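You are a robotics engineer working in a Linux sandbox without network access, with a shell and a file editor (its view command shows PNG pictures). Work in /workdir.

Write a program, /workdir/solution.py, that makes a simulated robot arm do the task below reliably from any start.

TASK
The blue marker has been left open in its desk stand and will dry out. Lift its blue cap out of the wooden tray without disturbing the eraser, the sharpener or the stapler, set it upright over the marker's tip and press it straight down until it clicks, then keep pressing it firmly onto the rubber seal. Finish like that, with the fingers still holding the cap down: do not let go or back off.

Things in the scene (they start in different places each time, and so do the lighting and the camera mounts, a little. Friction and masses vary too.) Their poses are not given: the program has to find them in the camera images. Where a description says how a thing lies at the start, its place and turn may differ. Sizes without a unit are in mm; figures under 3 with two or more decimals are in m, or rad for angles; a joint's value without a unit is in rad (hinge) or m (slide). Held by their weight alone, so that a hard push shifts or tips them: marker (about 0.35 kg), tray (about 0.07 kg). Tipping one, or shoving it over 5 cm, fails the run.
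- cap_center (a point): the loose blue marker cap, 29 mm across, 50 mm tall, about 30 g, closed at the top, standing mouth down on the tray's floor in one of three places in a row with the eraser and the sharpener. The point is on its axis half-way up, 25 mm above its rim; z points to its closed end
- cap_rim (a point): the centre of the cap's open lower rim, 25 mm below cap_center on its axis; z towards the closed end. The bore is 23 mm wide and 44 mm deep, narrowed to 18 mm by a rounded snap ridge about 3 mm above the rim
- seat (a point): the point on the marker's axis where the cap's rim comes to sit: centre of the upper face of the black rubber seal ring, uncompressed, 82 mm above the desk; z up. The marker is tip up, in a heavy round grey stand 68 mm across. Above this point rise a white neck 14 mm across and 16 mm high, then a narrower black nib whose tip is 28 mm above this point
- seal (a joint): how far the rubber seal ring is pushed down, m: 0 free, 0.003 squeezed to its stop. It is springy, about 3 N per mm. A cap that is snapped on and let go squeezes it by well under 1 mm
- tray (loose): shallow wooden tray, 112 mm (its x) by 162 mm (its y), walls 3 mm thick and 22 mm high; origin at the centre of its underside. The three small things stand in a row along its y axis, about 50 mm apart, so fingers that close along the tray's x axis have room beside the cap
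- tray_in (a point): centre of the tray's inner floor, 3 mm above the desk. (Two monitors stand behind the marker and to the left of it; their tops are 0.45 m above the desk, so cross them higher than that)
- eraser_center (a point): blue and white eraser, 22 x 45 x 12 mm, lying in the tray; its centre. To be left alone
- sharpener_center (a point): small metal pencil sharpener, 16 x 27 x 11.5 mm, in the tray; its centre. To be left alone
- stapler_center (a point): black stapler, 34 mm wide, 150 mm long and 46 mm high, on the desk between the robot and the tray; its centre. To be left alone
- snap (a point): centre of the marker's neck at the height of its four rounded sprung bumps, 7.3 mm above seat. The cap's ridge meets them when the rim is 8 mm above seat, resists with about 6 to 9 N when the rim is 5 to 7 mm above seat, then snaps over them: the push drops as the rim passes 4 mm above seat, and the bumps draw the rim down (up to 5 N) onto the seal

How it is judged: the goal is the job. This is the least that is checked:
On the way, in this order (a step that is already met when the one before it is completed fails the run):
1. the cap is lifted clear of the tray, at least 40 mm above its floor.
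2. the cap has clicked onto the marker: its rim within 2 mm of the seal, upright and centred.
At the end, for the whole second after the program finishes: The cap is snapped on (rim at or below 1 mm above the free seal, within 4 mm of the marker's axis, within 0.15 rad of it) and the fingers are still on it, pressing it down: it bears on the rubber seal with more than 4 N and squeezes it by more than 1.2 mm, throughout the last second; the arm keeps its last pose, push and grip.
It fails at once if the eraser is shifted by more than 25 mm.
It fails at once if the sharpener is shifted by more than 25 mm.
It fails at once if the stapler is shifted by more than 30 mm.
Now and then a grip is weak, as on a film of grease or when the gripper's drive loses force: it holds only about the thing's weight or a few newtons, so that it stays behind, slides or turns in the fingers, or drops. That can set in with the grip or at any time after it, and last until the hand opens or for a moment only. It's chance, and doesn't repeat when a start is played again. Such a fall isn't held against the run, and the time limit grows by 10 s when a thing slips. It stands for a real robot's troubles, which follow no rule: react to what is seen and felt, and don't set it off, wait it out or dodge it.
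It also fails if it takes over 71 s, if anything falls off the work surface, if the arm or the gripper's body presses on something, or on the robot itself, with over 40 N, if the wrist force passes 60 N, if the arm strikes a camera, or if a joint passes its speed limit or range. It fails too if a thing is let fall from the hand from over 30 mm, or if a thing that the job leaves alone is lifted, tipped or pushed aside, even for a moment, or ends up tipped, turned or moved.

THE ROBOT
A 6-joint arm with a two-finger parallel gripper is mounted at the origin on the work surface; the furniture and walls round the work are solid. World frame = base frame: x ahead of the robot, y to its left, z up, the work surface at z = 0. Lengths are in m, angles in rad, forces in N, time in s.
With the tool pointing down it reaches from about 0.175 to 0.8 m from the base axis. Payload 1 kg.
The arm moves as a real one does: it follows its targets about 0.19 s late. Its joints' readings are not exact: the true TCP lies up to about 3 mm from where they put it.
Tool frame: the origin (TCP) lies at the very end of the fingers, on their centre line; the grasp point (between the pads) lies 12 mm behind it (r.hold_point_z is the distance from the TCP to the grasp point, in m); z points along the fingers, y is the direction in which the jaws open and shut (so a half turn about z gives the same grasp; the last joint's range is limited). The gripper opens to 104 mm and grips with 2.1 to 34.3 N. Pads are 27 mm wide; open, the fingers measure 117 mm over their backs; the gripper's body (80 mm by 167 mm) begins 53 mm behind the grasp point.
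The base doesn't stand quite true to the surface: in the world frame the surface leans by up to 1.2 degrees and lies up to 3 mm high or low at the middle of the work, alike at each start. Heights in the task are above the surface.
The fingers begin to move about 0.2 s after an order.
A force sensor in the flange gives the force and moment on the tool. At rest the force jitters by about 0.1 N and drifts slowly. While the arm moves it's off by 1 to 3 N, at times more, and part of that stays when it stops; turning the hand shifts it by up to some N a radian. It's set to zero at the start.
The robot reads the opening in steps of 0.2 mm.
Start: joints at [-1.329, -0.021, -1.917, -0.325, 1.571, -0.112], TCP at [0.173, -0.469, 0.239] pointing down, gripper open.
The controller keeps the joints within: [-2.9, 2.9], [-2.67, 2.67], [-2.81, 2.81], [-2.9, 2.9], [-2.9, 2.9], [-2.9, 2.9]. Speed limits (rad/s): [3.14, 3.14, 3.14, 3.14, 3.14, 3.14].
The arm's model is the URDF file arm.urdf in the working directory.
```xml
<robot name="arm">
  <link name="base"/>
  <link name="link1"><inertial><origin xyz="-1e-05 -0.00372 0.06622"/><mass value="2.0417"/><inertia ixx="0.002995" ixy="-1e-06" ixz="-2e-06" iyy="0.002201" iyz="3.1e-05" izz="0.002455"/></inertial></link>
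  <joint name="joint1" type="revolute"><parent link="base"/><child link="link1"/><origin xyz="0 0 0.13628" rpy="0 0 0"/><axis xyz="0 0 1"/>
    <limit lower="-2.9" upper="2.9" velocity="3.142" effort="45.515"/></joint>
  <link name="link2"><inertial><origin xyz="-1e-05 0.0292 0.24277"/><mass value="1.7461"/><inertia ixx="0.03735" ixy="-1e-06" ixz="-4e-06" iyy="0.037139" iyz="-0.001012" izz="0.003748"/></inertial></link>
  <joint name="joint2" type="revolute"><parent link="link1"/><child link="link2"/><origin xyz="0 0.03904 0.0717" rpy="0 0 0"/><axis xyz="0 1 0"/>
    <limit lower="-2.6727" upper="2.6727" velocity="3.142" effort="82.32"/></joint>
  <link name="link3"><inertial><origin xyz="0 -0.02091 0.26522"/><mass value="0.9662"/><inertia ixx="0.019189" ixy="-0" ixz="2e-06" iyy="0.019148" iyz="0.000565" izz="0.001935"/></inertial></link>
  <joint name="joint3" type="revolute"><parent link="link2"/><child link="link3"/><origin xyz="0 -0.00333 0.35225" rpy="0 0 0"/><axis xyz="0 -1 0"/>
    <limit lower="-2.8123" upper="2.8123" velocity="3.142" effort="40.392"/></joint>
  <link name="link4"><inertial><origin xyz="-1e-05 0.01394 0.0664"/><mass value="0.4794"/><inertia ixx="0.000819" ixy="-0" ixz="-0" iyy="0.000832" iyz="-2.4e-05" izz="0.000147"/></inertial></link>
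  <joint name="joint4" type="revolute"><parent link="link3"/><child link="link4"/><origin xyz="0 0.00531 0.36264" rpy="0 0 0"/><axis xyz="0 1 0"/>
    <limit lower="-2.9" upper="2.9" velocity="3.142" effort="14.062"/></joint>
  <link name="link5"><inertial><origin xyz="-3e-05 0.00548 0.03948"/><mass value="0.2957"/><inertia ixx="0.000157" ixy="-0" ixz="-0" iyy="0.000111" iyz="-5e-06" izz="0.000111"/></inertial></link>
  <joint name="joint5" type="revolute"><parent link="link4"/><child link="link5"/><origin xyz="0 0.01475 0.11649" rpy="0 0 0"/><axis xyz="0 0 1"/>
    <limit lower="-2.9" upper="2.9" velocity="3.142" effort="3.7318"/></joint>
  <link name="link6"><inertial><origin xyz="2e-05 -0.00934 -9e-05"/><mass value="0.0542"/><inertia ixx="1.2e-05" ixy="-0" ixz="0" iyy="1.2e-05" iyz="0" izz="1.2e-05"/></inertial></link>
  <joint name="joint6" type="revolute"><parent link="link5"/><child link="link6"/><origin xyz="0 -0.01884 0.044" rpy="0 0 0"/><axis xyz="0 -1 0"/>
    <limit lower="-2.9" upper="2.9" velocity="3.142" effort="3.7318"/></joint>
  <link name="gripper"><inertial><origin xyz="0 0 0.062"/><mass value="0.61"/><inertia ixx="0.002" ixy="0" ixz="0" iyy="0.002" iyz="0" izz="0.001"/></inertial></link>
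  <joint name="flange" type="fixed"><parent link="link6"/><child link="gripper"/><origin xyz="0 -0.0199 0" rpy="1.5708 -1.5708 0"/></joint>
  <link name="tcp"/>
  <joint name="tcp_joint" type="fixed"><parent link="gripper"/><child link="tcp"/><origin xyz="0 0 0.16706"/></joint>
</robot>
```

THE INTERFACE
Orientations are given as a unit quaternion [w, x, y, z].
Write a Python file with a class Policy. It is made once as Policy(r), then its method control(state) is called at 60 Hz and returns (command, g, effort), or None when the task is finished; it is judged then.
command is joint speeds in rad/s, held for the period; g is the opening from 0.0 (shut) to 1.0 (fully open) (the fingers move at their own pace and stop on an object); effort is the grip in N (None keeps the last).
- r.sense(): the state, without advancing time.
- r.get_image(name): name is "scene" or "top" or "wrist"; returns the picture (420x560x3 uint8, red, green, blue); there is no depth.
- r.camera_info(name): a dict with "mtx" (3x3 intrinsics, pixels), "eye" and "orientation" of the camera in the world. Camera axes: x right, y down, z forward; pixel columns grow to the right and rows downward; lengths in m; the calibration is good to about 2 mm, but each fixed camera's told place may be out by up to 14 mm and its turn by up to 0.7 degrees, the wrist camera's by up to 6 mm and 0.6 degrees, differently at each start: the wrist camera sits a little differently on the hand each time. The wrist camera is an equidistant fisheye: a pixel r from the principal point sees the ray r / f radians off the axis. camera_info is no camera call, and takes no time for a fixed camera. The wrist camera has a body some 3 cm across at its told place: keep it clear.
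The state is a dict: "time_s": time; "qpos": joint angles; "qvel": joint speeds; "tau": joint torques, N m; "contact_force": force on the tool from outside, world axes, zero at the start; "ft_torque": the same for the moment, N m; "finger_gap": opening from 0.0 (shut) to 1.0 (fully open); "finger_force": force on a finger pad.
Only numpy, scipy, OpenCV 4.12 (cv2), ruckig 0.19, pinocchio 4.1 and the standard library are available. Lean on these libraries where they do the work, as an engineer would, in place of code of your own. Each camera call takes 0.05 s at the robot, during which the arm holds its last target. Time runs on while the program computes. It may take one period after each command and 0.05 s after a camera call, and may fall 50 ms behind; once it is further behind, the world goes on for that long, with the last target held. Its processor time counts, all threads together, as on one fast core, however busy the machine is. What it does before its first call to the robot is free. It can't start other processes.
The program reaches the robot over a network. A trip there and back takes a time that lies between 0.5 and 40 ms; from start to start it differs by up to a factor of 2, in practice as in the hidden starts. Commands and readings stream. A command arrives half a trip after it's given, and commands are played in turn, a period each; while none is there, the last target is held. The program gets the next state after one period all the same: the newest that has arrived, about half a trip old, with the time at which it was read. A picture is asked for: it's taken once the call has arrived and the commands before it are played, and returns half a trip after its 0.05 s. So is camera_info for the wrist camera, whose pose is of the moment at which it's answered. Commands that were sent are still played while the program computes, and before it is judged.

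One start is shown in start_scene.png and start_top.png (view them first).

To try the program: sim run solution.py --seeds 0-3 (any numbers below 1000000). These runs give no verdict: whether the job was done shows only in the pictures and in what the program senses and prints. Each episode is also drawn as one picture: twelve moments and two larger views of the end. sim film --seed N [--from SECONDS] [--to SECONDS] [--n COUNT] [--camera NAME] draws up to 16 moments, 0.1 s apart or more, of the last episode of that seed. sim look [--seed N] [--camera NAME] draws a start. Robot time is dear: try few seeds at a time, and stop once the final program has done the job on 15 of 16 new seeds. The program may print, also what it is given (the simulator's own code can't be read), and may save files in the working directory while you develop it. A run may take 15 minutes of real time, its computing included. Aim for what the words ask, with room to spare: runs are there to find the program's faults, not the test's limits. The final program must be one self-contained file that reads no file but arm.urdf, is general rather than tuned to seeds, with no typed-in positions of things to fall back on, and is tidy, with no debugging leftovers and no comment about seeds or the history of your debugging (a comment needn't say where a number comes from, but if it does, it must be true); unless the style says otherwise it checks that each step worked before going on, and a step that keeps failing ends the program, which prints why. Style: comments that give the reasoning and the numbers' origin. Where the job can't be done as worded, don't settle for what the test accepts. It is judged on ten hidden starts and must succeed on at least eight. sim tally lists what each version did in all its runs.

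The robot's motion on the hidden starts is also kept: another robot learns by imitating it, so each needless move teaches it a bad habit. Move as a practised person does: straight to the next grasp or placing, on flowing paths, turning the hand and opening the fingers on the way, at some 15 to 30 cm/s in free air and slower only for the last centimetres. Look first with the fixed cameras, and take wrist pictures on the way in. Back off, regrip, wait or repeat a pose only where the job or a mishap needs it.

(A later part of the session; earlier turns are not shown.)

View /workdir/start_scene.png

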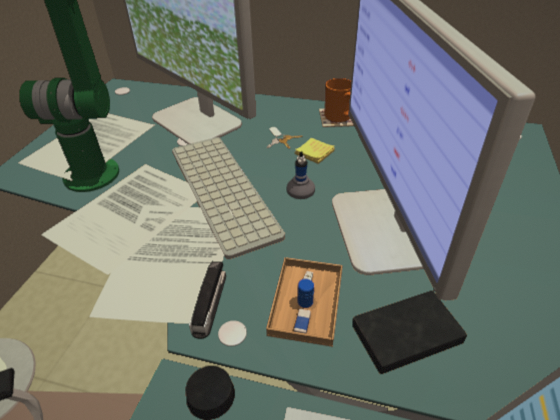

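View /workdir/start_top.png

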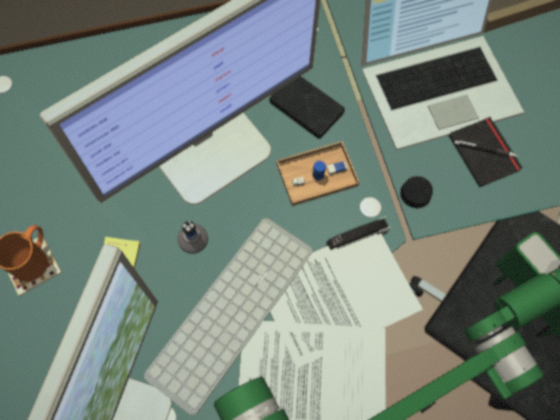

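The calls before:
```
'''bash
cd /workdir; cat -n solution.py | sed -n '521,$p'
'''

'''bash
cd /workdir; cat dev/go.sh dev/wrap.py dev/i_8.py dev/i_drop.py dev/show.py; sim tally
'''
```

```text
   521	            self.poses = before
   522	            return 0
   523	        self.cov = np.linalg.inv(posterior)
   524	        return fit
   525	
   526	    def find(self, name):
   527	        """Measure the cap or the marker, and if it isn't where it was, look further round."""
   528	        sigmas, slide = [0.012, 0.012, 0.004, 0.02, 0.02, 0.02], np.zeros(3)
   529	        if name == "cap" and self.held:
   530	            # Between flat pads it can only slide, mostly along its axis, or turn about the jaw axis.
   531	            axis = self.poses["cap"].rotation[:, 2]
   532	            sigmas, slide = [0.002, 0, 0.002, 0, 0.1, 0], 0.008 * axis
   533	            self.loosen(name, slide=3e-4 * axis)
   534	        if self.measure(name):
   535	            return True
   536	        cov = self.cov.copy()
   537	        self.loosen(name, sigmas, slide)
   538	        if self.measure(name):
   539	            return True
   540	        self.cov = cov
   541	        return False
   542	
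   543	    def stray_cap(self):
   544	        """The middle of the fallen cap and the bearing of its length, from the blue patch of its size."""
   545	        best, least, eye = None, np.log(2), (self.poses["hand"] * self.poses["mount"]).translation
   546	        blue = blueness(cv2.GaussianBlur(self.shot.rgb, (0, 0), 1))
   547	        foot = self.poses["marker"].translation
   548	        barrel = self.project(transform(self.in_tool("marker"), np.outer([0.03, SEAT_HEIGHT], EZ))).astype(int)
   549	        cv2.line(blue, *map(tuple, barrel), 0, int(0.034 * self.mtx[0, 0] / np.linalg.norm(foot + 0.06 * EZ - eye)))
   550	        for level in (0.15, 0.25, 0.35):  # a high one parts it from the eraser's paler sleeve
   551	            for outline in outlines(blue > level):
   552	                if cv2.contourArea(outline) < 200:
   553	                    continue
   554	                cast = self.on_level(outline[:, 0], foot[2] + CAP_RADIUS)[:, :2].astype(np.float32)
   555	                middle, size, angle = cv2.minAreaRect(cast)
   556	                middle = np.r_[middle, foot[2] + CAP_RADIUS]
   557	                # From any side but end on it shows some 1500 mm2, three times the sleeve.
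   558	                area = cv2.contourArea(outline) * np.sum((middle - eye) ** 2) / self.mtx[0, 0] ** 2
   559	                misfit = abs(np.log(area / 1.5e-3))
   560	                if misfit < least and np.linalg.norm(middle) < REACH:
   561	                    best, least = (middle, np.radians(angle + 90 * (size[1] > size[0]))), misfit
   562	        return best
   563	
   564	    def ribbing(self):
   565	        """How much more the cap ripples where its ribs should be than at the same distance from its rim."""
   566	        near, ripples = bearing(self.eye("cap")), []
   567	        for heights in (np.linspace(*CAP_RIBS, 30), CAP_HEIGHT - np.linspace(*CAP_RIBS, 30)):
   568	            points = np.vstack([arc(CAP_RADIUS, z, near, 0.9, 25).points for z in heights])
   569	            pixels = self.project(transform(self.in_tool("cap"), points)).reshape(30, 25, 2).astype(np.float32)
   570	            shade = darkness(cv2.remap(self.shot.rgb, pixels, None, cv2.INTER_LINEAR))
   571	            # The medians keep a shadow's edge, which doesn't follow the circles, out of it.
   572	            ripples.append(np.median(np.abs(np.median(shade - gaussian_filter1d(shade, 4, 0), 1))))
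   573	        return (ripples[0] - ripples[1]) / (sum(ripples) + 1e-9)
   574	
   575	
   576	# ------------------------------------------------------------------------------ motion
   577	
   578	def hand_rotation(yaw, lean, roll=0.0):
   579	    """Fingers down, the wrist leaning by `lean` towards the bearing `yaw`, where the camera is too."""
   580	    return pin.rpy.rpyToMatrix(roll, lean, yaw) @ np.diag([1.0, -1, -1])
   581	
   582	
   583	def hand_place(point, yaw, lean):
   584	    return np.r_[point, yaw, lean, 0]
   585	
   586	
   587	def raised(place, by):
   588	    return place + np.r_[by * EZ, 0, 0, 0]
   589	
   590	
   591	def rightwards(point):
   592	    """The bearing to the robot's right and a little outwards: clear of the monitor on the left."""
   593	    return bearing(point) - np.radians(80)
   594	
   595	
   596	class Arm:
   597	    """Jerk-limited motion of the hand's place (x, y, z, yaw, lean, roll), turned into joint speeds.
   598	
   599	    A new goal may be given at any time; the path then bends towards it without stopping.
   600	    """
   601	
   602	    def __init__(self):
   603	        self.model = pin.buildModelFromUrdf("arm.urdf")
   604	        self.data, self.tcp = self.model.createData(), self.model.getFrameId("tcp")
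   605	        # Speeds add up on the controller's target, which starts at the stated joints. The
   606	        # first readings are some mrad off that.
   607	        self.target = START_JOINTS.copy()
   608	        start = self.pose(self.target)
   609	        self.planner, self.plan, self.sample = ruckig.Ruckig(6, DT), ruckig.InputParameter(6), ruckig.OutputParameter(6)
   610	        angles = pin.rpy.matrixToRpy(start.rotation @ hand_rotation(0, 0))[::-1]
   611	        self.plan.current_position = np.r_[start.translation, angles]
   612	        self.plan.max_acceleration = [0.8] * 3 + [4.0] * 3
   613	        self.plan.max_jerk = [30.0] * 3 + [100.0] * 3  # high enough not to undershoot a lowered speed
   614	        self.trail = deque([self.place], maxlen=30)  # the last half second's places
   615	        self.arrived = False
   616	        self.stop()
   617	
   618	    def pose(self, joints):
   619	        pin.framesForwardKinematics(self.model, self.data, joints)
   620	        return self.data.oMf[self.tcp].copy()
   621	
   622	    def solve(self, place, joints):
   623	        """Newton's inverse kinematics from nearby joints."""
   624	        rotation = hand_rotation(*place[3:])
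   625	        for _ in range(2):
   626	            pose = self.pose(joints)
   627	            jacobian = pin.computeFrameJacobian(self.model, self.data, joints, self.tcp, pin.LOCAL_WORLD_ALIGNED)
   628	            error = np.r_[place[:3] - pose.translation, pin.log3(rotation @ pose.rotation.T)]
   629	            joints = joints + np.linalg.solve(jacobian, error)
   630	        return joints
   631	
   632	    def can_reach(self, place):
   633	        """Within the joints' ranges, and with joint 4's housing, 45 mm in radius, over the desk's clutter."""
   634	        joints = self.target
   635	        for between in np.linspace(self.place, place, 20):
   636	            joints = self.solve(between, joints)
   637	        missed = np.linalg.norm(self.pose(joints).translation - place[:3]) > 1e-3
   638	        return not missed and np.all(np.abs(joints) < JOINT_LIMITS - 0.1) and self.data.oMi[4].translation[2] > 0.095
   639	
   640	    @property
   641	    def place(self):
   642	        """Where the hand is told to be now; it gets there 0.19 s later."""
   643	        return np.array(self.plan.current_position)
   644	
   645	    def to_go(self):
   646	        """The distance to the goal, a radian counting as the 0.1 m that it moves the hand's ends."""
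   647	        return np.linalg.norm((self.plan.target_position - self.place) * [1, 1, 1, 0.1, 0.1, 0.1])
   648	
   649	    def move(self, goal, speed=FREE_SPEED, sink=None):
   650	        """Go straight to `goal`; or, given `sink`, line up at once and change height at that speed."""
   651	        self.plan.target_position = goal
   652	        self.plan.max_velocity = [speed, speed, sink or speed] + [1.2] * 3
   653	        self.plan.synchronization = ruckig.Synchronization.No if sink else ruckig.Synchronization.Time
   654	        self.arrived = False
   655	
   656	    def stop(self):
   657	        speed = np.array(self.plan.current_velocity)
   658	        self.move(self.place + speed * np.abs(speed) / (2 * np.array(self.plan.max_acceleration)), sink=FREE_SPEED)
   659	
   660	    def step(self):
   661	        self.arrived = self.planner.update(self.plan, self.sample) == ruckig.Result.Finished
   662	        self.sample.pass_to_input(self.plan)
   663	        self.trail.append(self.place)
   664	        joints = self.solve(self.place, self.target)
   665	        if np.any(np.abs(joints) > JOINT_LIMITS):
   666	            raise GiveUp("the path leaves a joint's range")
   667	        speeds = np.clip((joints - self.target) / DT, -2.5, 2.5)  # the limit is 3.14
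   668	        self.target = self.target + speeds * DT
   669	        return speeds
   670	
   671	
   672	def placing_yaw(marker, monitor):
   673	    """The bearing towards which the hand leans at the marker.
   674	
   675	    From the robot's right it swings round as far as it must for the hand's bulk to stay
   676	    35 mm off the monitor behind, at most until it lies flat along that or, at 85 degrees,
   677	    joint 6 nears the end of its range.
   678	    """
   679	    right = rightwards(marker)
   680	    swing = np.clip(wrap(bearing(monitor.normal) - right), -np.radians(85), 0)
   681	    for yaw in np.linspace(right, right + swing, 30):
   682	        if monitor.distance(marker + HAND_BULK @ hand_rotation(yaw, LEAN).T).min() > 0.035:
   683	            break
   684	    return yaw
   685	
   686	
   687	# ------------------------------------------------------------------------------ the job
   688	
   689	class Policy:
   690	    """The job is a generator that yields once a period, having set the arm's goal and the jaws'."""
   691	
   692	    def __init__(self, r):
   693	        self.arm, self.r = Arm(), r
   694	        self.state, self.opening = r.sense(), FULL_OPENING
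   695	        self.forces = deque(maxlen=20)  # the last third of a second's
   696	        self.scene = self.layout = self.tracker = None
   697	        self.yaw = None  # of the hand at the marker
   698	        self.gripped_at = None  # the cap's pose when it was last gripped
   699	        self.has_fallen = False
   700	        self.job = self.run()
   701	
   702	    def control(self, state):
   703	        self.state = state
   704	        self.forces.append(state["contact_force"])
   705	        try:
   706	            next(self.job)
   707	            return self.arm.step(), self.opening / FULL_OPENING, GRIP_FORCE
   708	        except GiveUp as reason:
   709	            print("Giving up:", reason)
   710	        except StopIteration:
   711	            pass
   712	        return None
   713	
   714	    def run(self):
   715	        self.look_round()
   716	        fetch = self.pick_from_tray
   717	        for _ in range(6):
   718	            try:
   719	                if not self.tracker.held:
   720	                    yield from self.make_room()
   721	                    yield from fetch()
   722	                if self.engaged():
   723	                    yield from self.square_up()
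   724	                else:
   725	                    if self.has_fallen:
   726	                        yield from self.bring_back()
   727	                    yield from self.carry()
   728	                yield from self.press()
   729	                return
   730	            except Mishap as mishap:
   731	                print(f"At {self.state['time_s']:.1f} s {mishap}")
   732	                if self.gripped_at is not None:
   733	                    fetch = self.pick_again
   734	        raise GiveUp("the cap wouldn't go on in six tries")
   735	
   736	    # Sensing and waiting
   737	
   738	    @property
   739	    def hand(self):
   740	        return self.arm.pose(self.state["qpos"])
   741	
   742	    @property
   743	    def gap(self):
   744	        return self.state["finger_gap"] * FULL_OPENING
   745	
   746	    def mean_force(self, periods=20):
   747	        return np.mean(list(self.forces)[-periods:], 0)
   748	
   749	    def picture(self):
   750	        """Give the tracker a wrist picture, with the hand's pose at the moment it was taken."""
   751	        before = self.r.sense()
   752	        image = self.r.get_image("wrist")
   753	        self.state = after = self.r.sense()
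   754	        joints = CubicHermiteSpline(*([before[key], after[key]] for key in ("time_s", "qpos", "qvel")))
   755	        moment = after["time_s"] - PICTURE_AGE
   756	        hand, soon = (self.arm.pose(joints(t)) for t in (moment, moment + 0.01))
   757	        self.tracker.take(Shot(image.astype(np.float32), hand, (soon.translation - hand.translation) / 0.01, self.gap))
   758	
   759	    def sight(self, *names):
   760	        """Take a wrist picture; whether all the named things were found in it."""
   761	        self.picture()
   762	        return all([self.tracker.find(name) for name in names])
   763	
   764	    def insist(self, *names):
   765	        """Sight things that the next move depends on. The arm slows into its goal meanwhile."""
   766	        for _ in range(6):
   767	            if self.sight(*names):
   768	                return
   769	            yield from self.pause(0.12)
   770	        raise Mishap(f"the wrist camera couldn't make out the {' and the '.join(names)}")
   771	
   772	    def check_grip(self):
   773	        if self.tracker.held and self.gap < 2 * CAP_RADIUS - 0.004:
   774	            self.tracker.release(self.hand)
   775	            self.arm.stop()
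   776	            raise Mishap("the cap left the fingers")
   777	
   778	    def until(self, done):
   779	        """Let the arm run on, watching for a lost cap and for anything in the way."""
   780	        while not done():
   781	            self.check_grip()
   782	            if np.linalg.norm(self.mean_force(2) - self.forces[0]) > BUMP_FORCE:
   783	                self.arm.move(self.arm.trail[0], sink=FREE_SPEED)
   784	                yield from [None] * 40  # until it's back and the force has died away
   785	                raise Mishap("the hand bumped into something")
   786	            yield
   787	
   788	    def within(self, distance):
   789	        yield from self.until(lambda: self.arm.to_go() < distance)
   790	
   791	    def arrive(self):
   792	        yield from self.until(lambda: self.arm.arrived)
   793	
   794	    def pause(self, seconds, unless=lambda: False):
   795	        end = self.state["time_s"] + seconds
   796	        yield from self.until(lambda: self.state["time_s"] >= end or unless())
   797	
   798	    # Places for the hand
   799	
   800	    @property
   801	    def cap(self):
   802	        return self.tracker.poses["cap"]
   803	
   804	    @property
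   805	    def marker(self):
   806	        return self.tracker.poses["marker"]
   807	
   808	    def rim(self):
   809	        """The held cap's rim, from the seat, if it hasn't slid since it was last seen."""
   810	        return self.hand.act(self.cap.translation) - self.marker.act(SEAT_HEIGHT * EZ)
   811	
   812	    def engaged(self):
   813	        """Whether the held cap is down over the neck."""
   814	        return self.rim()[2] < NIB_HEIGHT / 2 and np.hypot(*self.rim()[:2]) < 0.008
< truncated lines 295-447 >
...slid in the fingers")
   968	            yield from self.regrip()
   969	            yield from self.square_up()
   970	        raise GiveUp("the cap keeps sliding in the fingers")
   971	
   972	    def push(self):
   973	        """Down through the click onto the seal, and hold. Returns False if the cap slides instead."""
   974	        zero, force, sag, holding = self.mean_force()[2], 0.0, np.zeros(2), 0
   975	        level = None  # the height to hold, once the force is reached
   976	        for _ in range(round(6 / DT)):
   977	            self.check_grip()
   978	            height = self.rim()[2]
   979	            force += 0.25 * (self.state["contact_force"][2] - zero - force)
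   980	            # The ridge meets the bumps at 8 mm and is past them at 4. A force well before
   981	            # that, or twice the snap's, means that the cap has landed on something.
   982	            if height > 0.004 and force > (6 if height > 0.013 else 19):
   983	                self.arm.move(self.over_seat(NIB_HEIGHT + 0.02), 0.1, sink=0.1)
   984	                yield from [None] * 50
   985	                raise Mishap("the cap caught on the marker")
   986	            if height < -SEAL_TRAVEL - 0.006:
   987	                return False
   988	            if level is None and height < 0.001 and force > PRESS_FORCE:
   989	                level = self.arm.place[2]
   990	            # The arm gives some 0.3 mm sideways per newton of push, which would drag the
   991	            # marker along. This gain is about the most that the arm's lag allows.
   992	            goal = self.over_seat(-0.03)
   993	            most = 0.0015 + 4e-4 * max(force, 0)  # more would be pushing the marker the other way
   994	            sag = np.clip(sag - 3.5 * DT * self.rim()[:2], -most, most)
   995	            goal[:2] += sag
   996	            if level is not None:
   997	                goal[2], holding = level, holding + 1
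   998	                if holding > 0.5 / DT:
   999	                    seated = self.sight("cap") and self.rim()[2] < 0.001
  1000	                    return seated and self.mean_force(8)[2] - zero > 0.75 * PRESS_FORCE
  1001	            # Slowing as the force builds keeps the lag from overshooting it.
  1002	            ceiling = 22 if height > 0.001 else PRESS_FORCE + 3
  1003	            speed = 0.03 if height > 0.016 else np.clip(1e-3 * (ceiling - force), 0.002, 0.015)
  1004	            self.arm.move(goal, 0.05, sink=speed)
  1005	            yield
  1006	        return False
  1007	
  1008	    # Mishaps
  1009	
  1010	    def regrip(self):
  1011	        """Let the cap sit on the marker, and take hold of it again where it should be held."""
  1012	        self.arm.stop()
  1013	        self.tracker.release(self.hand)
  1014	        yield from self.open_jaws()
  1015	        self.tracker.place("cap", *self.on_marker())
  1016	        self.arm.move(self.grasp(self.yaw), 0.06)
  1017	        yield from self.arrive()
  1018	        yield from self.take_hold(self.yaw)
  1019	
  1020	    def on_marker(self):
  1021	        """A guess at a cap left on the marker: snapped on or sitting on the bumps, where it can be askew."""
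  1022	        return standing(self.marker.act((SEAT_HEIGHT + 0.005) * EZ)), [0.003, 0.003, 0.004, 0.2, 0.2, 0.05]
  1023	
  1024	    def square_up(self):
  1025	        """After gripping the cap on the marker, measure both afresh and set the cap upright."""
  1026	        self.tracker.loosen("cap", [0.001, 0, 0.001, 0, 0.05, 0])
  1027	        self.tracker.loosen("marker", [0.002, 0.002, 0, 0, 0, 0])
  1028	        self.sight("cap", "marker")
  1029	        self.arm.move(self.over_seat(self.rim()[2]), 0.03)
  1030	        yield from self.arrive()
  1031	        yield from self.pause(0.2)
  1032	
  1033	    def pick_again(self):
  1034	        """Find the cap after it has been lost, and grip it."""
  1035	        self.opening = APPROACH_OPENING
  1036	        lost_at = self.cap.translation
  1037	        # If it stayed behind or slid down onto the marker, it's in view from here.
  1038	        over_marker = np.linalg.norm((lost_at - self.marker.translation)[:2]) < 0.02
  1039	        resting, sigmas = self.on_marker() if over_marker else (self.gripped_at, [0.003] * 3 + [0.05] * 3)
  1040	        if np.linalg.norm((lost_at - resting.translation)[:2]) < 0.06 and not is_lying(resting):
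  1041	            yaw = self.yaw if over_marker else self.arm.place[3]
  1042	            above = self.grasp(yaw, back=0.05, cap=resting)
  1043	            above[2] = max(above[2], self.arm.place[2])
  1044	            self.arm.move(above, 0.15, sink=0.15)
  1045	            yield from self.pause(0.5)
  1046	            self.tracker.place("cap", resting, sigmas)
  1047	            self.picture()
  1048	            if self.tracker.measure("cap") > 0.75:
  1049	                self.arm.move(self.grasp(yaw, back=0.05), 0.15)
  1050	                yield from self.within(0.012)
  1051	                yield from self.take_hold(yaw)
  1052	                return
  1053	        self.has_fallen = True
  1054	        yield from self.search(lost_at)
  1055	        yield from self.pick_fallen()
  1056	
  1057	    def look_from(self, point):
  1058	        """A picture at rest, from about over `point`, with the hand as it is when it carries the cap."""
  1059	        point = self.layout.monitor.keep_off(np.r_[point[:2], TRAVEL_HEIGHT], 0.14)
  1060	        point[1] = min(point[1], self.marker.translation[1])  # the other monitor is to the marker's left
  1061	        yield from self.travel(hand_place(point, rightwards(point), LEAN))
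  1062	        yield from self.arrive()
  1063	        yield from self.pause(0.3)
  1064	        self.picture()
  1065	
  1066	    def search(self, lost_at):
  1067	        """Find the fallen cap, and how it lies. It lands near where it was lost, or further along."""
  1068	        self.opening = FULL_OPENING
  1069	        for point in (lost_at, self.layout.cap - 0.05 * EY, self.marker.translation - 0.05 * EX):
  1070	            yield from self.look_from(point)
  1071	            found = self.tracker.stray_cap()
  1072	            if found is None:
  1073	                continue
  1074	            # One view can't tell a standing cap from one that lies along the line of sight.
  1075	            middle, shots = found[0], []
  1076	            for side in (-0.03, 0.04):
  1077	                yield from self.look_from(middle + side * heading(rightwards(middle) + np.pi) + min(side, 0) * EX)
  1078	                shots.append(self.tracker.shot)
  1079	            middle, angle = self.tracker.stray_cap() or found
  1080	            guesses = [(lying(middle, angle + turn), [0.05, 0.05, 0.15]) for turn in (0, np.pi)]
  1081	            guesses.append((standing(middle - CAP_RADIUS * EZ + 0.005 * heading(rightwards(middle))), [0.03] * 3))
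  1082	            trials = []
  1083	            for guess, turns in guesses:
  1084	                trial, fits, ribs = self.tracker.fork(), [], []
  1085	                trial.place("cap", guess, [0.012] * 3 + turns)  # it may have landed on the keyboard
  1086	                for shot in (shots[1], shots[0]):
  1087	                    trial.take(shot)
  1088	                    fits.append(trial.measure("cap"))
  1089	                    ribs.append(trial.ribbing() if fits[-1] else 0)
  1090	                    yield
  1091	                trials.append((sum(fits) + 0.5 * sum(ribs), trial))
  1092	            score, trial = max(trials, key=lambda t: t[0])
  1093	            if score > 0.9:
  1094	                self.tracker = trial
  1095	                return
  1096	        raise GiveUp("the fallen cap can't be found")
  1097	
  1098	    def clearance(self, place):
  1099	        """The least room round the hand's bulk at a place; negative where the arm can't go."""
  1100	        points = place[:3] + HAND_BULK @ hand_rotation(*place[3:]).T
  1101	        foot = self.marker.translation
  1102	        high = points[:, 2] > MONITOR_UNDERSIDE - 0.01
  1103	        to_monitor = self.layout.monitor.distance(points[high]).min() - 0.015  # less its error
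  1104	        off_axis = points - foot - np.outer(np.clip(points[:, 2] - foot[2], 0, SEAT_HEIGHT + NIB_HEIGHT), EZ)
  1105	        to_marker = np.linalg.norm(off_axis, axis=1).min() - CAP_RADIUS
  1106	        # The stapler is between the robot and the tray; nothing else in reach tops the tray's wall.
  1107	        tray = self.layout.cap
  1108	        by_stapler = (np.abs(bearing(points) - bearing(tray)) < 0.35) & (np.hypot(*points.T[:2]) < np.hypot(*tray[:2]) - 0.07)
  1109	        to_desk = np.min(points[:, 2] - foot[2] - np.where(by_stapler, STAPLER_HEIGHT, TRAY_WALL))
  1110	        room = min(to_monitor, to_marker, to_desk)
  1111	        return room if room <= 0 or self.arm.can_reach(place) else -1
  1112	
  1113	    def standing_grip(self, cap):
  1114	        """The grip on a lying cap from which it can be stood up, the camera looking down on it."""
  1115	        return bearing(-cap.rotation[:, 2]), -HALF_LEAN
  1116	
  1117	    def pick_fallen(self):
  1118	        """Grip the cap where it has landed: ready to go on the marker if there's room, or else anyhow."""
  1119	        if is_lying(self.cap):
  1120	            best = self.standing_grip(self.cap)
  1121	            others = [(wrap(best[0] + turn), lean) for lean in np.radians([0, -20, 20]) for turn in (0, np.pi)]
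  1122	        else:
  1123	            best = self.tray_yaw(), LEAN
  1124	            others = [(yaw, LEAN) for yaw in np.radians([-60, -120, -30, -150, 60, 120])]
  1125	        room = {}
  1126	        for grip in (best, *others):
  1127	            room[grip] = min(self.clearance(self.grasp(*grip)), 0.008)  # the first with enough wins
  1128	            yield
  1129	        yaw, lean = max(room, key=room.get)
  1130	        if room[yaw, lean] <= 0:
  1131	            raise GiveUp("there's no room to grip the fallen cap")
  1132	        self.opening = APPROACH_OPENING - 0.008  # it may lie close to other things
  1133	        yield from self.travel(raised(self.grasp(yaw, lean), 0.045))
  1134	        yield from self.within(0.005)
  1135	        for _ in range(3):
  1136	            yield from self.insist("cap")
  1137	            if (yield from self.feel_down(self.grasp(yaw, lean))):
  1138	                break
  1139	        else:
  1140	            raise GiveUp("the fingers can't get down round the fallen cap")
  1141	        yield from self.grip_cap()
  1142	
  1143	    def feel_down(self, goal):
  1144	        """Lower the open fingers gently round the cap, and return whether they got there.
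  1145	
  1146	        If one lands on something beside the cap, it's drawn off sideways, which rolls the cap clear.
  1147	        """
  1148	        start = raised(goal, min(self.arm.place[2] - goal[2], 0.025))
  1149	        self.arm.move(start, 0.06, sink=0.06)
  1150	        yield from self.arrive()
  1151	        yield from self.pause(0.2)
  1152	        zero_force, zero_moment = self.mean_force(6), self.state["ft_torque"]
  1153	        self.arm.move(goal, 0.06, sink=0.015)
  1154	        yield from self.until(lambda: self.arm.arrived or self.mean_force(3)[2] - zero_force[2] > 6)
  1155	        left = self.hand.translation[2] - goal[2]
  1156	        if self.arm.arrived or left < 0.004:
  1157	            return True
  1158	        # The moment about the TCP tells which finger it was.
  1159	        hand, force = self.hand, self.mean_force(3) - zero_force
  1160	        moment = self.state["ft_torque"] - zero_moment - np.cross(FLANGE_TO_TCP * hand.rotation[:, 2], force)
  1161	        away = -np.sign(moment @ np.cross(hand.rotation[:, 1], EZ)) * hand.rotation[:, 1] * [1, 1, 0]
  1162	        for step in (np.zeros(3), 0.018 * away):
  1163	            self.arm.move(goal + np.r_[step + (left + 0.002) * EZ, 0, 0, 0], 0.03)
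  1164	            yield from self.pause(1.0)
  1165	        self.tracker.place("cap", standing(0.015 * away) * self.cap, [0.005, 0.005, 0.002, 0.05, 0.05, 0.15])
  1166	        return False
  1167	
  1168	    def travel(self, goal):
  1169	        """Up, across and down to `goal`. A large turn of the hand is made clear of the monitors."""
  1170	        here, over = self.arm.place, goal.copy()
  1171	        here[2] = over[2] = TRAVEL_HEIGHT
  1172	        legs = [here, over]
  1173	        if abs(goal[3] - here[3]) > 1.6 or abs(goal[4] - here[4]) > 0.9:
  1174	            hub = self.layout.monitor.keep_off((self.layout.cap + self.layout.marker) / 2, 0.22)
  1175	            legs[1:1] = [np.r_[hub[:2], here[2:]], np.r_[hub[:2], over[2:]]]
  1176	        for leg in legs:
  1177	            self.arm.move(leg)
  1178	            yield from self.within(0.02)
  1179	        self.arm.move(goal, sink=0.15)
  1180	
  1181	    def bring_back(self):
  1182	        """Take a cap that had fallen towards the marker, upright; by way of the desk if it's held awkwardly."""
  1183	        if abs(self.upright_lean()) > HALF_LEAN + 0.2:
  1184	            yield from self.lay_down()
  1185	            yield from self.pick_fallen()
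  1186	            if abs(self.upright_lean()) > HALF_LEAN + 0.2:
  1187	                raise Mishap("the cap still lay awkwardly")
  1188	        yield from self.travel(self.over_seat(NIB_HEIGHT + 0.045, short=0.06))
  1189	
  1190	    def lay_down(self):
  1191	        """Lay the cap on bare desk, pointing left or right, where the hand has room to lean over its top."""
  1192	        error = (self.marker.translation - self.layout.marker) * [1, 1, 0]  # the scene camera's
  1193	        desk = self.marker.translation[2]
  1194	        for spot, side in itertools.product(bare_spots(self.scene, (self.layout.cap + self.layout.marker) / 2), (1, -1)):
  1195	            cap = lying(spot + error + (desk + CAP_RADIUS) * EZ, bearing(spot) + side * np.pi / 2)
  1196	            held = self.hand * self.cap
  1197	            yaw = wrap(self.arm.place[3] + bearing(cap.rotation[:, 2]) - bearing(held.rotation[:, 2]))
  1198	            lean = wrap(2 * (self.upright_lean() - np.pi / 2)) / 2  # at which the cap is level
  1199	            goal = hand_place(cap.translation - hand_rotation(yaw, lean) @ self.cap.translation, yaw, lean)
  1200	            if min(self.clearance(goal), self.clearance(self.grasp(*self.standing_grip(cap), cap=cap))) > 0.008:
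  1201	                break
  1202	            yield
  1203	        else:
  1204	            raise GiveUp("there's no bare desk on which to turn the cap round")
  1205	        yield from self.travel(raised(goal, 0.015))
  1206	        yield from self.within(0.005)
  1207	        self.arm.move(goal, 0.05, sink=0.04)
  1208	        yield from self.arrive()
  1209	        yield from self.pause(0.1)
  1210	        self.tracker.release(self.hand)
  1211	        yield from self.open_jaws()
```

```text
cd /workdir; cat solution.py dev/wrap.py $2 > dev/run.py; sim run dev/run.py --seeds $1


# ---- dev logging
import pickle, time
_Base = Policy
_measure = Tracker.measure
LOG = dict(log=[], pics=[], fixed=[], meas=[])
_shots = []
def _m(self, name, *a, **k):
    t0=time.process_time();ok = _measure(self, name, *a, **k)
    i = next(i for i, s in _shots[::-1] if s is self.shot)
    LOG['meas'].append(dict(pic=i, name=name, ok=ok>0, held=self.held, poses={k: v.homogeneous.copy() for k, v in self.poses.items()}, cov=self.cov.copy(), opening=self.shot.opening, fit=ok, cpu=time.process_time()-t0))
    return ok
Tracker.measure = _m
_rib = Tracker.ribbing
def _r(self):
    v = _rib(self); print('  rib %.2f fit %.2f' % (v, LOG['meas'][-1]['fit']), self.poses['cap'].translation.round(3), self.poses['cap'].rotation[:, 2].round(2)); return v
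Tracker.ribbing = _r
class _R:
    def __init__(s, r): s.r = r; s.hold_point_z = r.hold_point_z
    def sense(s): return s.r.sense()
    def camera_info(s, n):
        ci = s.r.camera_info(n); LOG['ci_' + n] = ci; return ci
    def get_image(s, n):
        b = s.r.sense(); im = s.r.get_image(n)
        LOG['pics' if n == 'wrist' else 'fixed'].append(dict(n=n, im=im, before=b, after=s.r.sense())); return im
class Policy(_Base):
    def __init__(s, r): super().__init__(_R(r))
    def picture(s):
        super().picture(); _shots.append((len(LOG['pics'])-1, s.tracker.shot))
    def control(s, st):
        try: out = super().control(st)
        except Exception:
            import traceback; print(traceback.format_exc()); out = None
        if out is None:
            f='/workdir/dev/d/r_%d.pkl' % (time.time() * 1000 % 1e9); LOG['layout']=(*s.layout[:3],tuple(s.layout[3])); pickle.dump(LOG, open(f, 'wb'))
            L=LOG['log'];ff=[l[0]['finger_force'] for l in L if np.isfinite(l[3])]
            print('log', f, 'rim', (s.rim()*1e3).round(1), 'F', s.mean_force(8).round(1), 'min grip %.1f'%min(ff or [0]), 'misses', sum(not m['ok'] for m in LOG['meas']))
        else: LOG['log'].append((st, s.arm.place, s.opening, s.rim()[2] if s.tracker.held else np.nan))
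        return out
MODE='open';DELAY=lambda:1.28
_P=Policy
class Policy(_P):
    t0=None;over=False
    def control(s,st):
        out=super().control(st)
        if out is None or s.over: return out
        v,g,e=out;t=st['time_s']
        if s.t0 is None and s.tracker.held: s.t0=t;s.delay=DELAY();print('inject',MODE,round(s.delay,2))
        if s.t0 is not None and t>s.t0+s.delay:
            if MODE=='open':
                g=.32
                if t>s.t0+s.delay+.35: s.over=True
            else:
                e=2.1
                if s.opening>0: s.over=True
        return v,g,e
MODE='open';DELAY=lambda:np.random.uniform(.5,1.6)
_P=Policy
class Policy(_P):
    t0=None;over=False
    def control(s,st):
        out=super().control(st)
        if out is None or s.over: return out
        v,g,e=out;t=st['time_s']
        if s.t0 is None and s.tracker.held: s.t0=t;s.delay=DELAY();print('inject',MODE,round(s.delay,2))
        if s.t0 is not None and t>s.t0+s.delay:
            if MODE=='open':
                g=.32
                if t>s.t0+s.delay+.35: s.over=True
            else:
                e=2.1
                if s.opening>0: s.over=True
        return v,g,e
from t1 import *
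def load(f=None):
    return pickle.load(open(f or sorted(glob.glob('d/r_*'))[-1],'rb'))
def summary(d,img='/tmp/a.png'):
    I={}
    for m in d['meas']:
        b='mount' if m['name']=='fingers' else m['name'];P=m['poses'][b];p=d['pics'][m['pic']]
        v=np.linalg.norm(fk(p['after']['qpos'])[0]-fk(p['before']['qpos'])[0])/(p['after']['time_s']-p['before']['time_s'])
        print(m['pic'],round(p['after']['time_s'],2),'v%.2f'%v,m['name'],m['ok'],round(m['fit'],2),(P[:3,3]*1e3).round(1),np.degrees(P[:2,2]).round(1),(np.sqrt(np.diag(m['cov'])[S.Tracker.STATES[b]])*1e3).round(1)[:5],round(m['cpu']*1e3))
        T=S.Tracker(d['ci_wrist']['mtx'],pin.SE3.Identity());T.poses={k:pin.SE3(v) for k,v in m['poses'].items()};T.held=m['held'];T.shot=S.Shot(p['im'].astype('f4'),None,None,m['opening'])
        I[m['pic']]=draw(T,[x['name'] for x in d['meas'] if x['pic']==m['pic']],2,(60,370,170,450))
    I=list(I.values())[1:];I+=[I[0]*0]*(-len(I)%4)
    cv2.imwrite(img,np.vstack([np.hstack(I[i:i+4]) for i in range(0,len(I),4)])[...,::-1])
def trace(d,k=6,t0=0):
    for st,pl,op,rim in d['log'][::k]:
        if st['time_s']>t0: print('%.2f'%st['time_s'],(pl[:3]*1e3).round(1),((fk(st['qpos'])[0]-pl[:3])*1e3).round(1),'rim %.1f'%(rim*1e3),st['contact_force'].round(1),'gap %.1f'%(st['finger_gap']*104),'ff %.1f'%st['finger_force'])
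if __name__=='__main__':
    d=load(sys.argv[1] if len(sys.argv)>1 and sys.argv[1]!='-' else None);summary(d)
    if len(sys.argv)>2: trace(d,int(sys.argv[2]),float(sys.argv[3]))
versions 1-4: 11 runs
version 5, dev/run.py: 1 runs, on seeds 17; peak wrist force 16 N, highest fall 0 mm, largest shift of a thing to be left alone 0 mm
version 6, dev/run.py: 4 runs, on seeds 5-8; peak wrist force 1 N, highest fall 83 mm, largest shift of a thing to be left alone 0 mm
version 7, dev/run.py: 3 runs, on seeds 12,29,37; peak wrist force 64 N, highest fall 0 mm, largest shift of a thing to be left alone 0 mm
version 8, dev/run.py: 1 runs, on seeds 12; peak wrist force 54 N, highest fall 0 mm, largest shift of a thing to be left alone 0 mm
version 9, dev/run.py: 2 runs, on seeds 12,48; peak wrist force 14 N, highest fall 0 mm, largest shift of a thing to be left alone 0 mm
version 10, dev/run.py: 1 runs, on seeds 5; peak wrist force 14 N, highest fall 0 mm, largest shift of a thing to be left alone 0 mm
version 11, dev/run.py: 1 runs, on seeds 6; peak wrist force 14 N, highest fall 0 mm, largest shift of a thing to be left alone 0 mm
version 12, dev/run.py: 1 runs, on seeds 7; peak wrist force 15 N, highest fall 15 mm, largest shift of a thing to be left alone 0 mm
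version 13, dev/run.py: 2 runs, on seeds 8-9; peak wrist force 61 N, highest fall 93 mm, largest shift of a thing to be left alone 0 mm
version 14, dev/run.py: 1 runs, on seeds 8; peak wrist force 26 N, highest fall 93 mm, largest shift of a thing to be left alone 0 mm
version 15, dev/run.py: 1 runs, on seeds 7; peak wrist force 17 N, highest fall 15 mm, largest shift of a thing to be left alone 0 mm
version 16, dev/run.py: 5 runs, on seeds 200-204; peak wrist force 15 N, highest fall 82 mm, largest shift of a thing to be left alone 3 mm
The program as it stands hasn't run.
```

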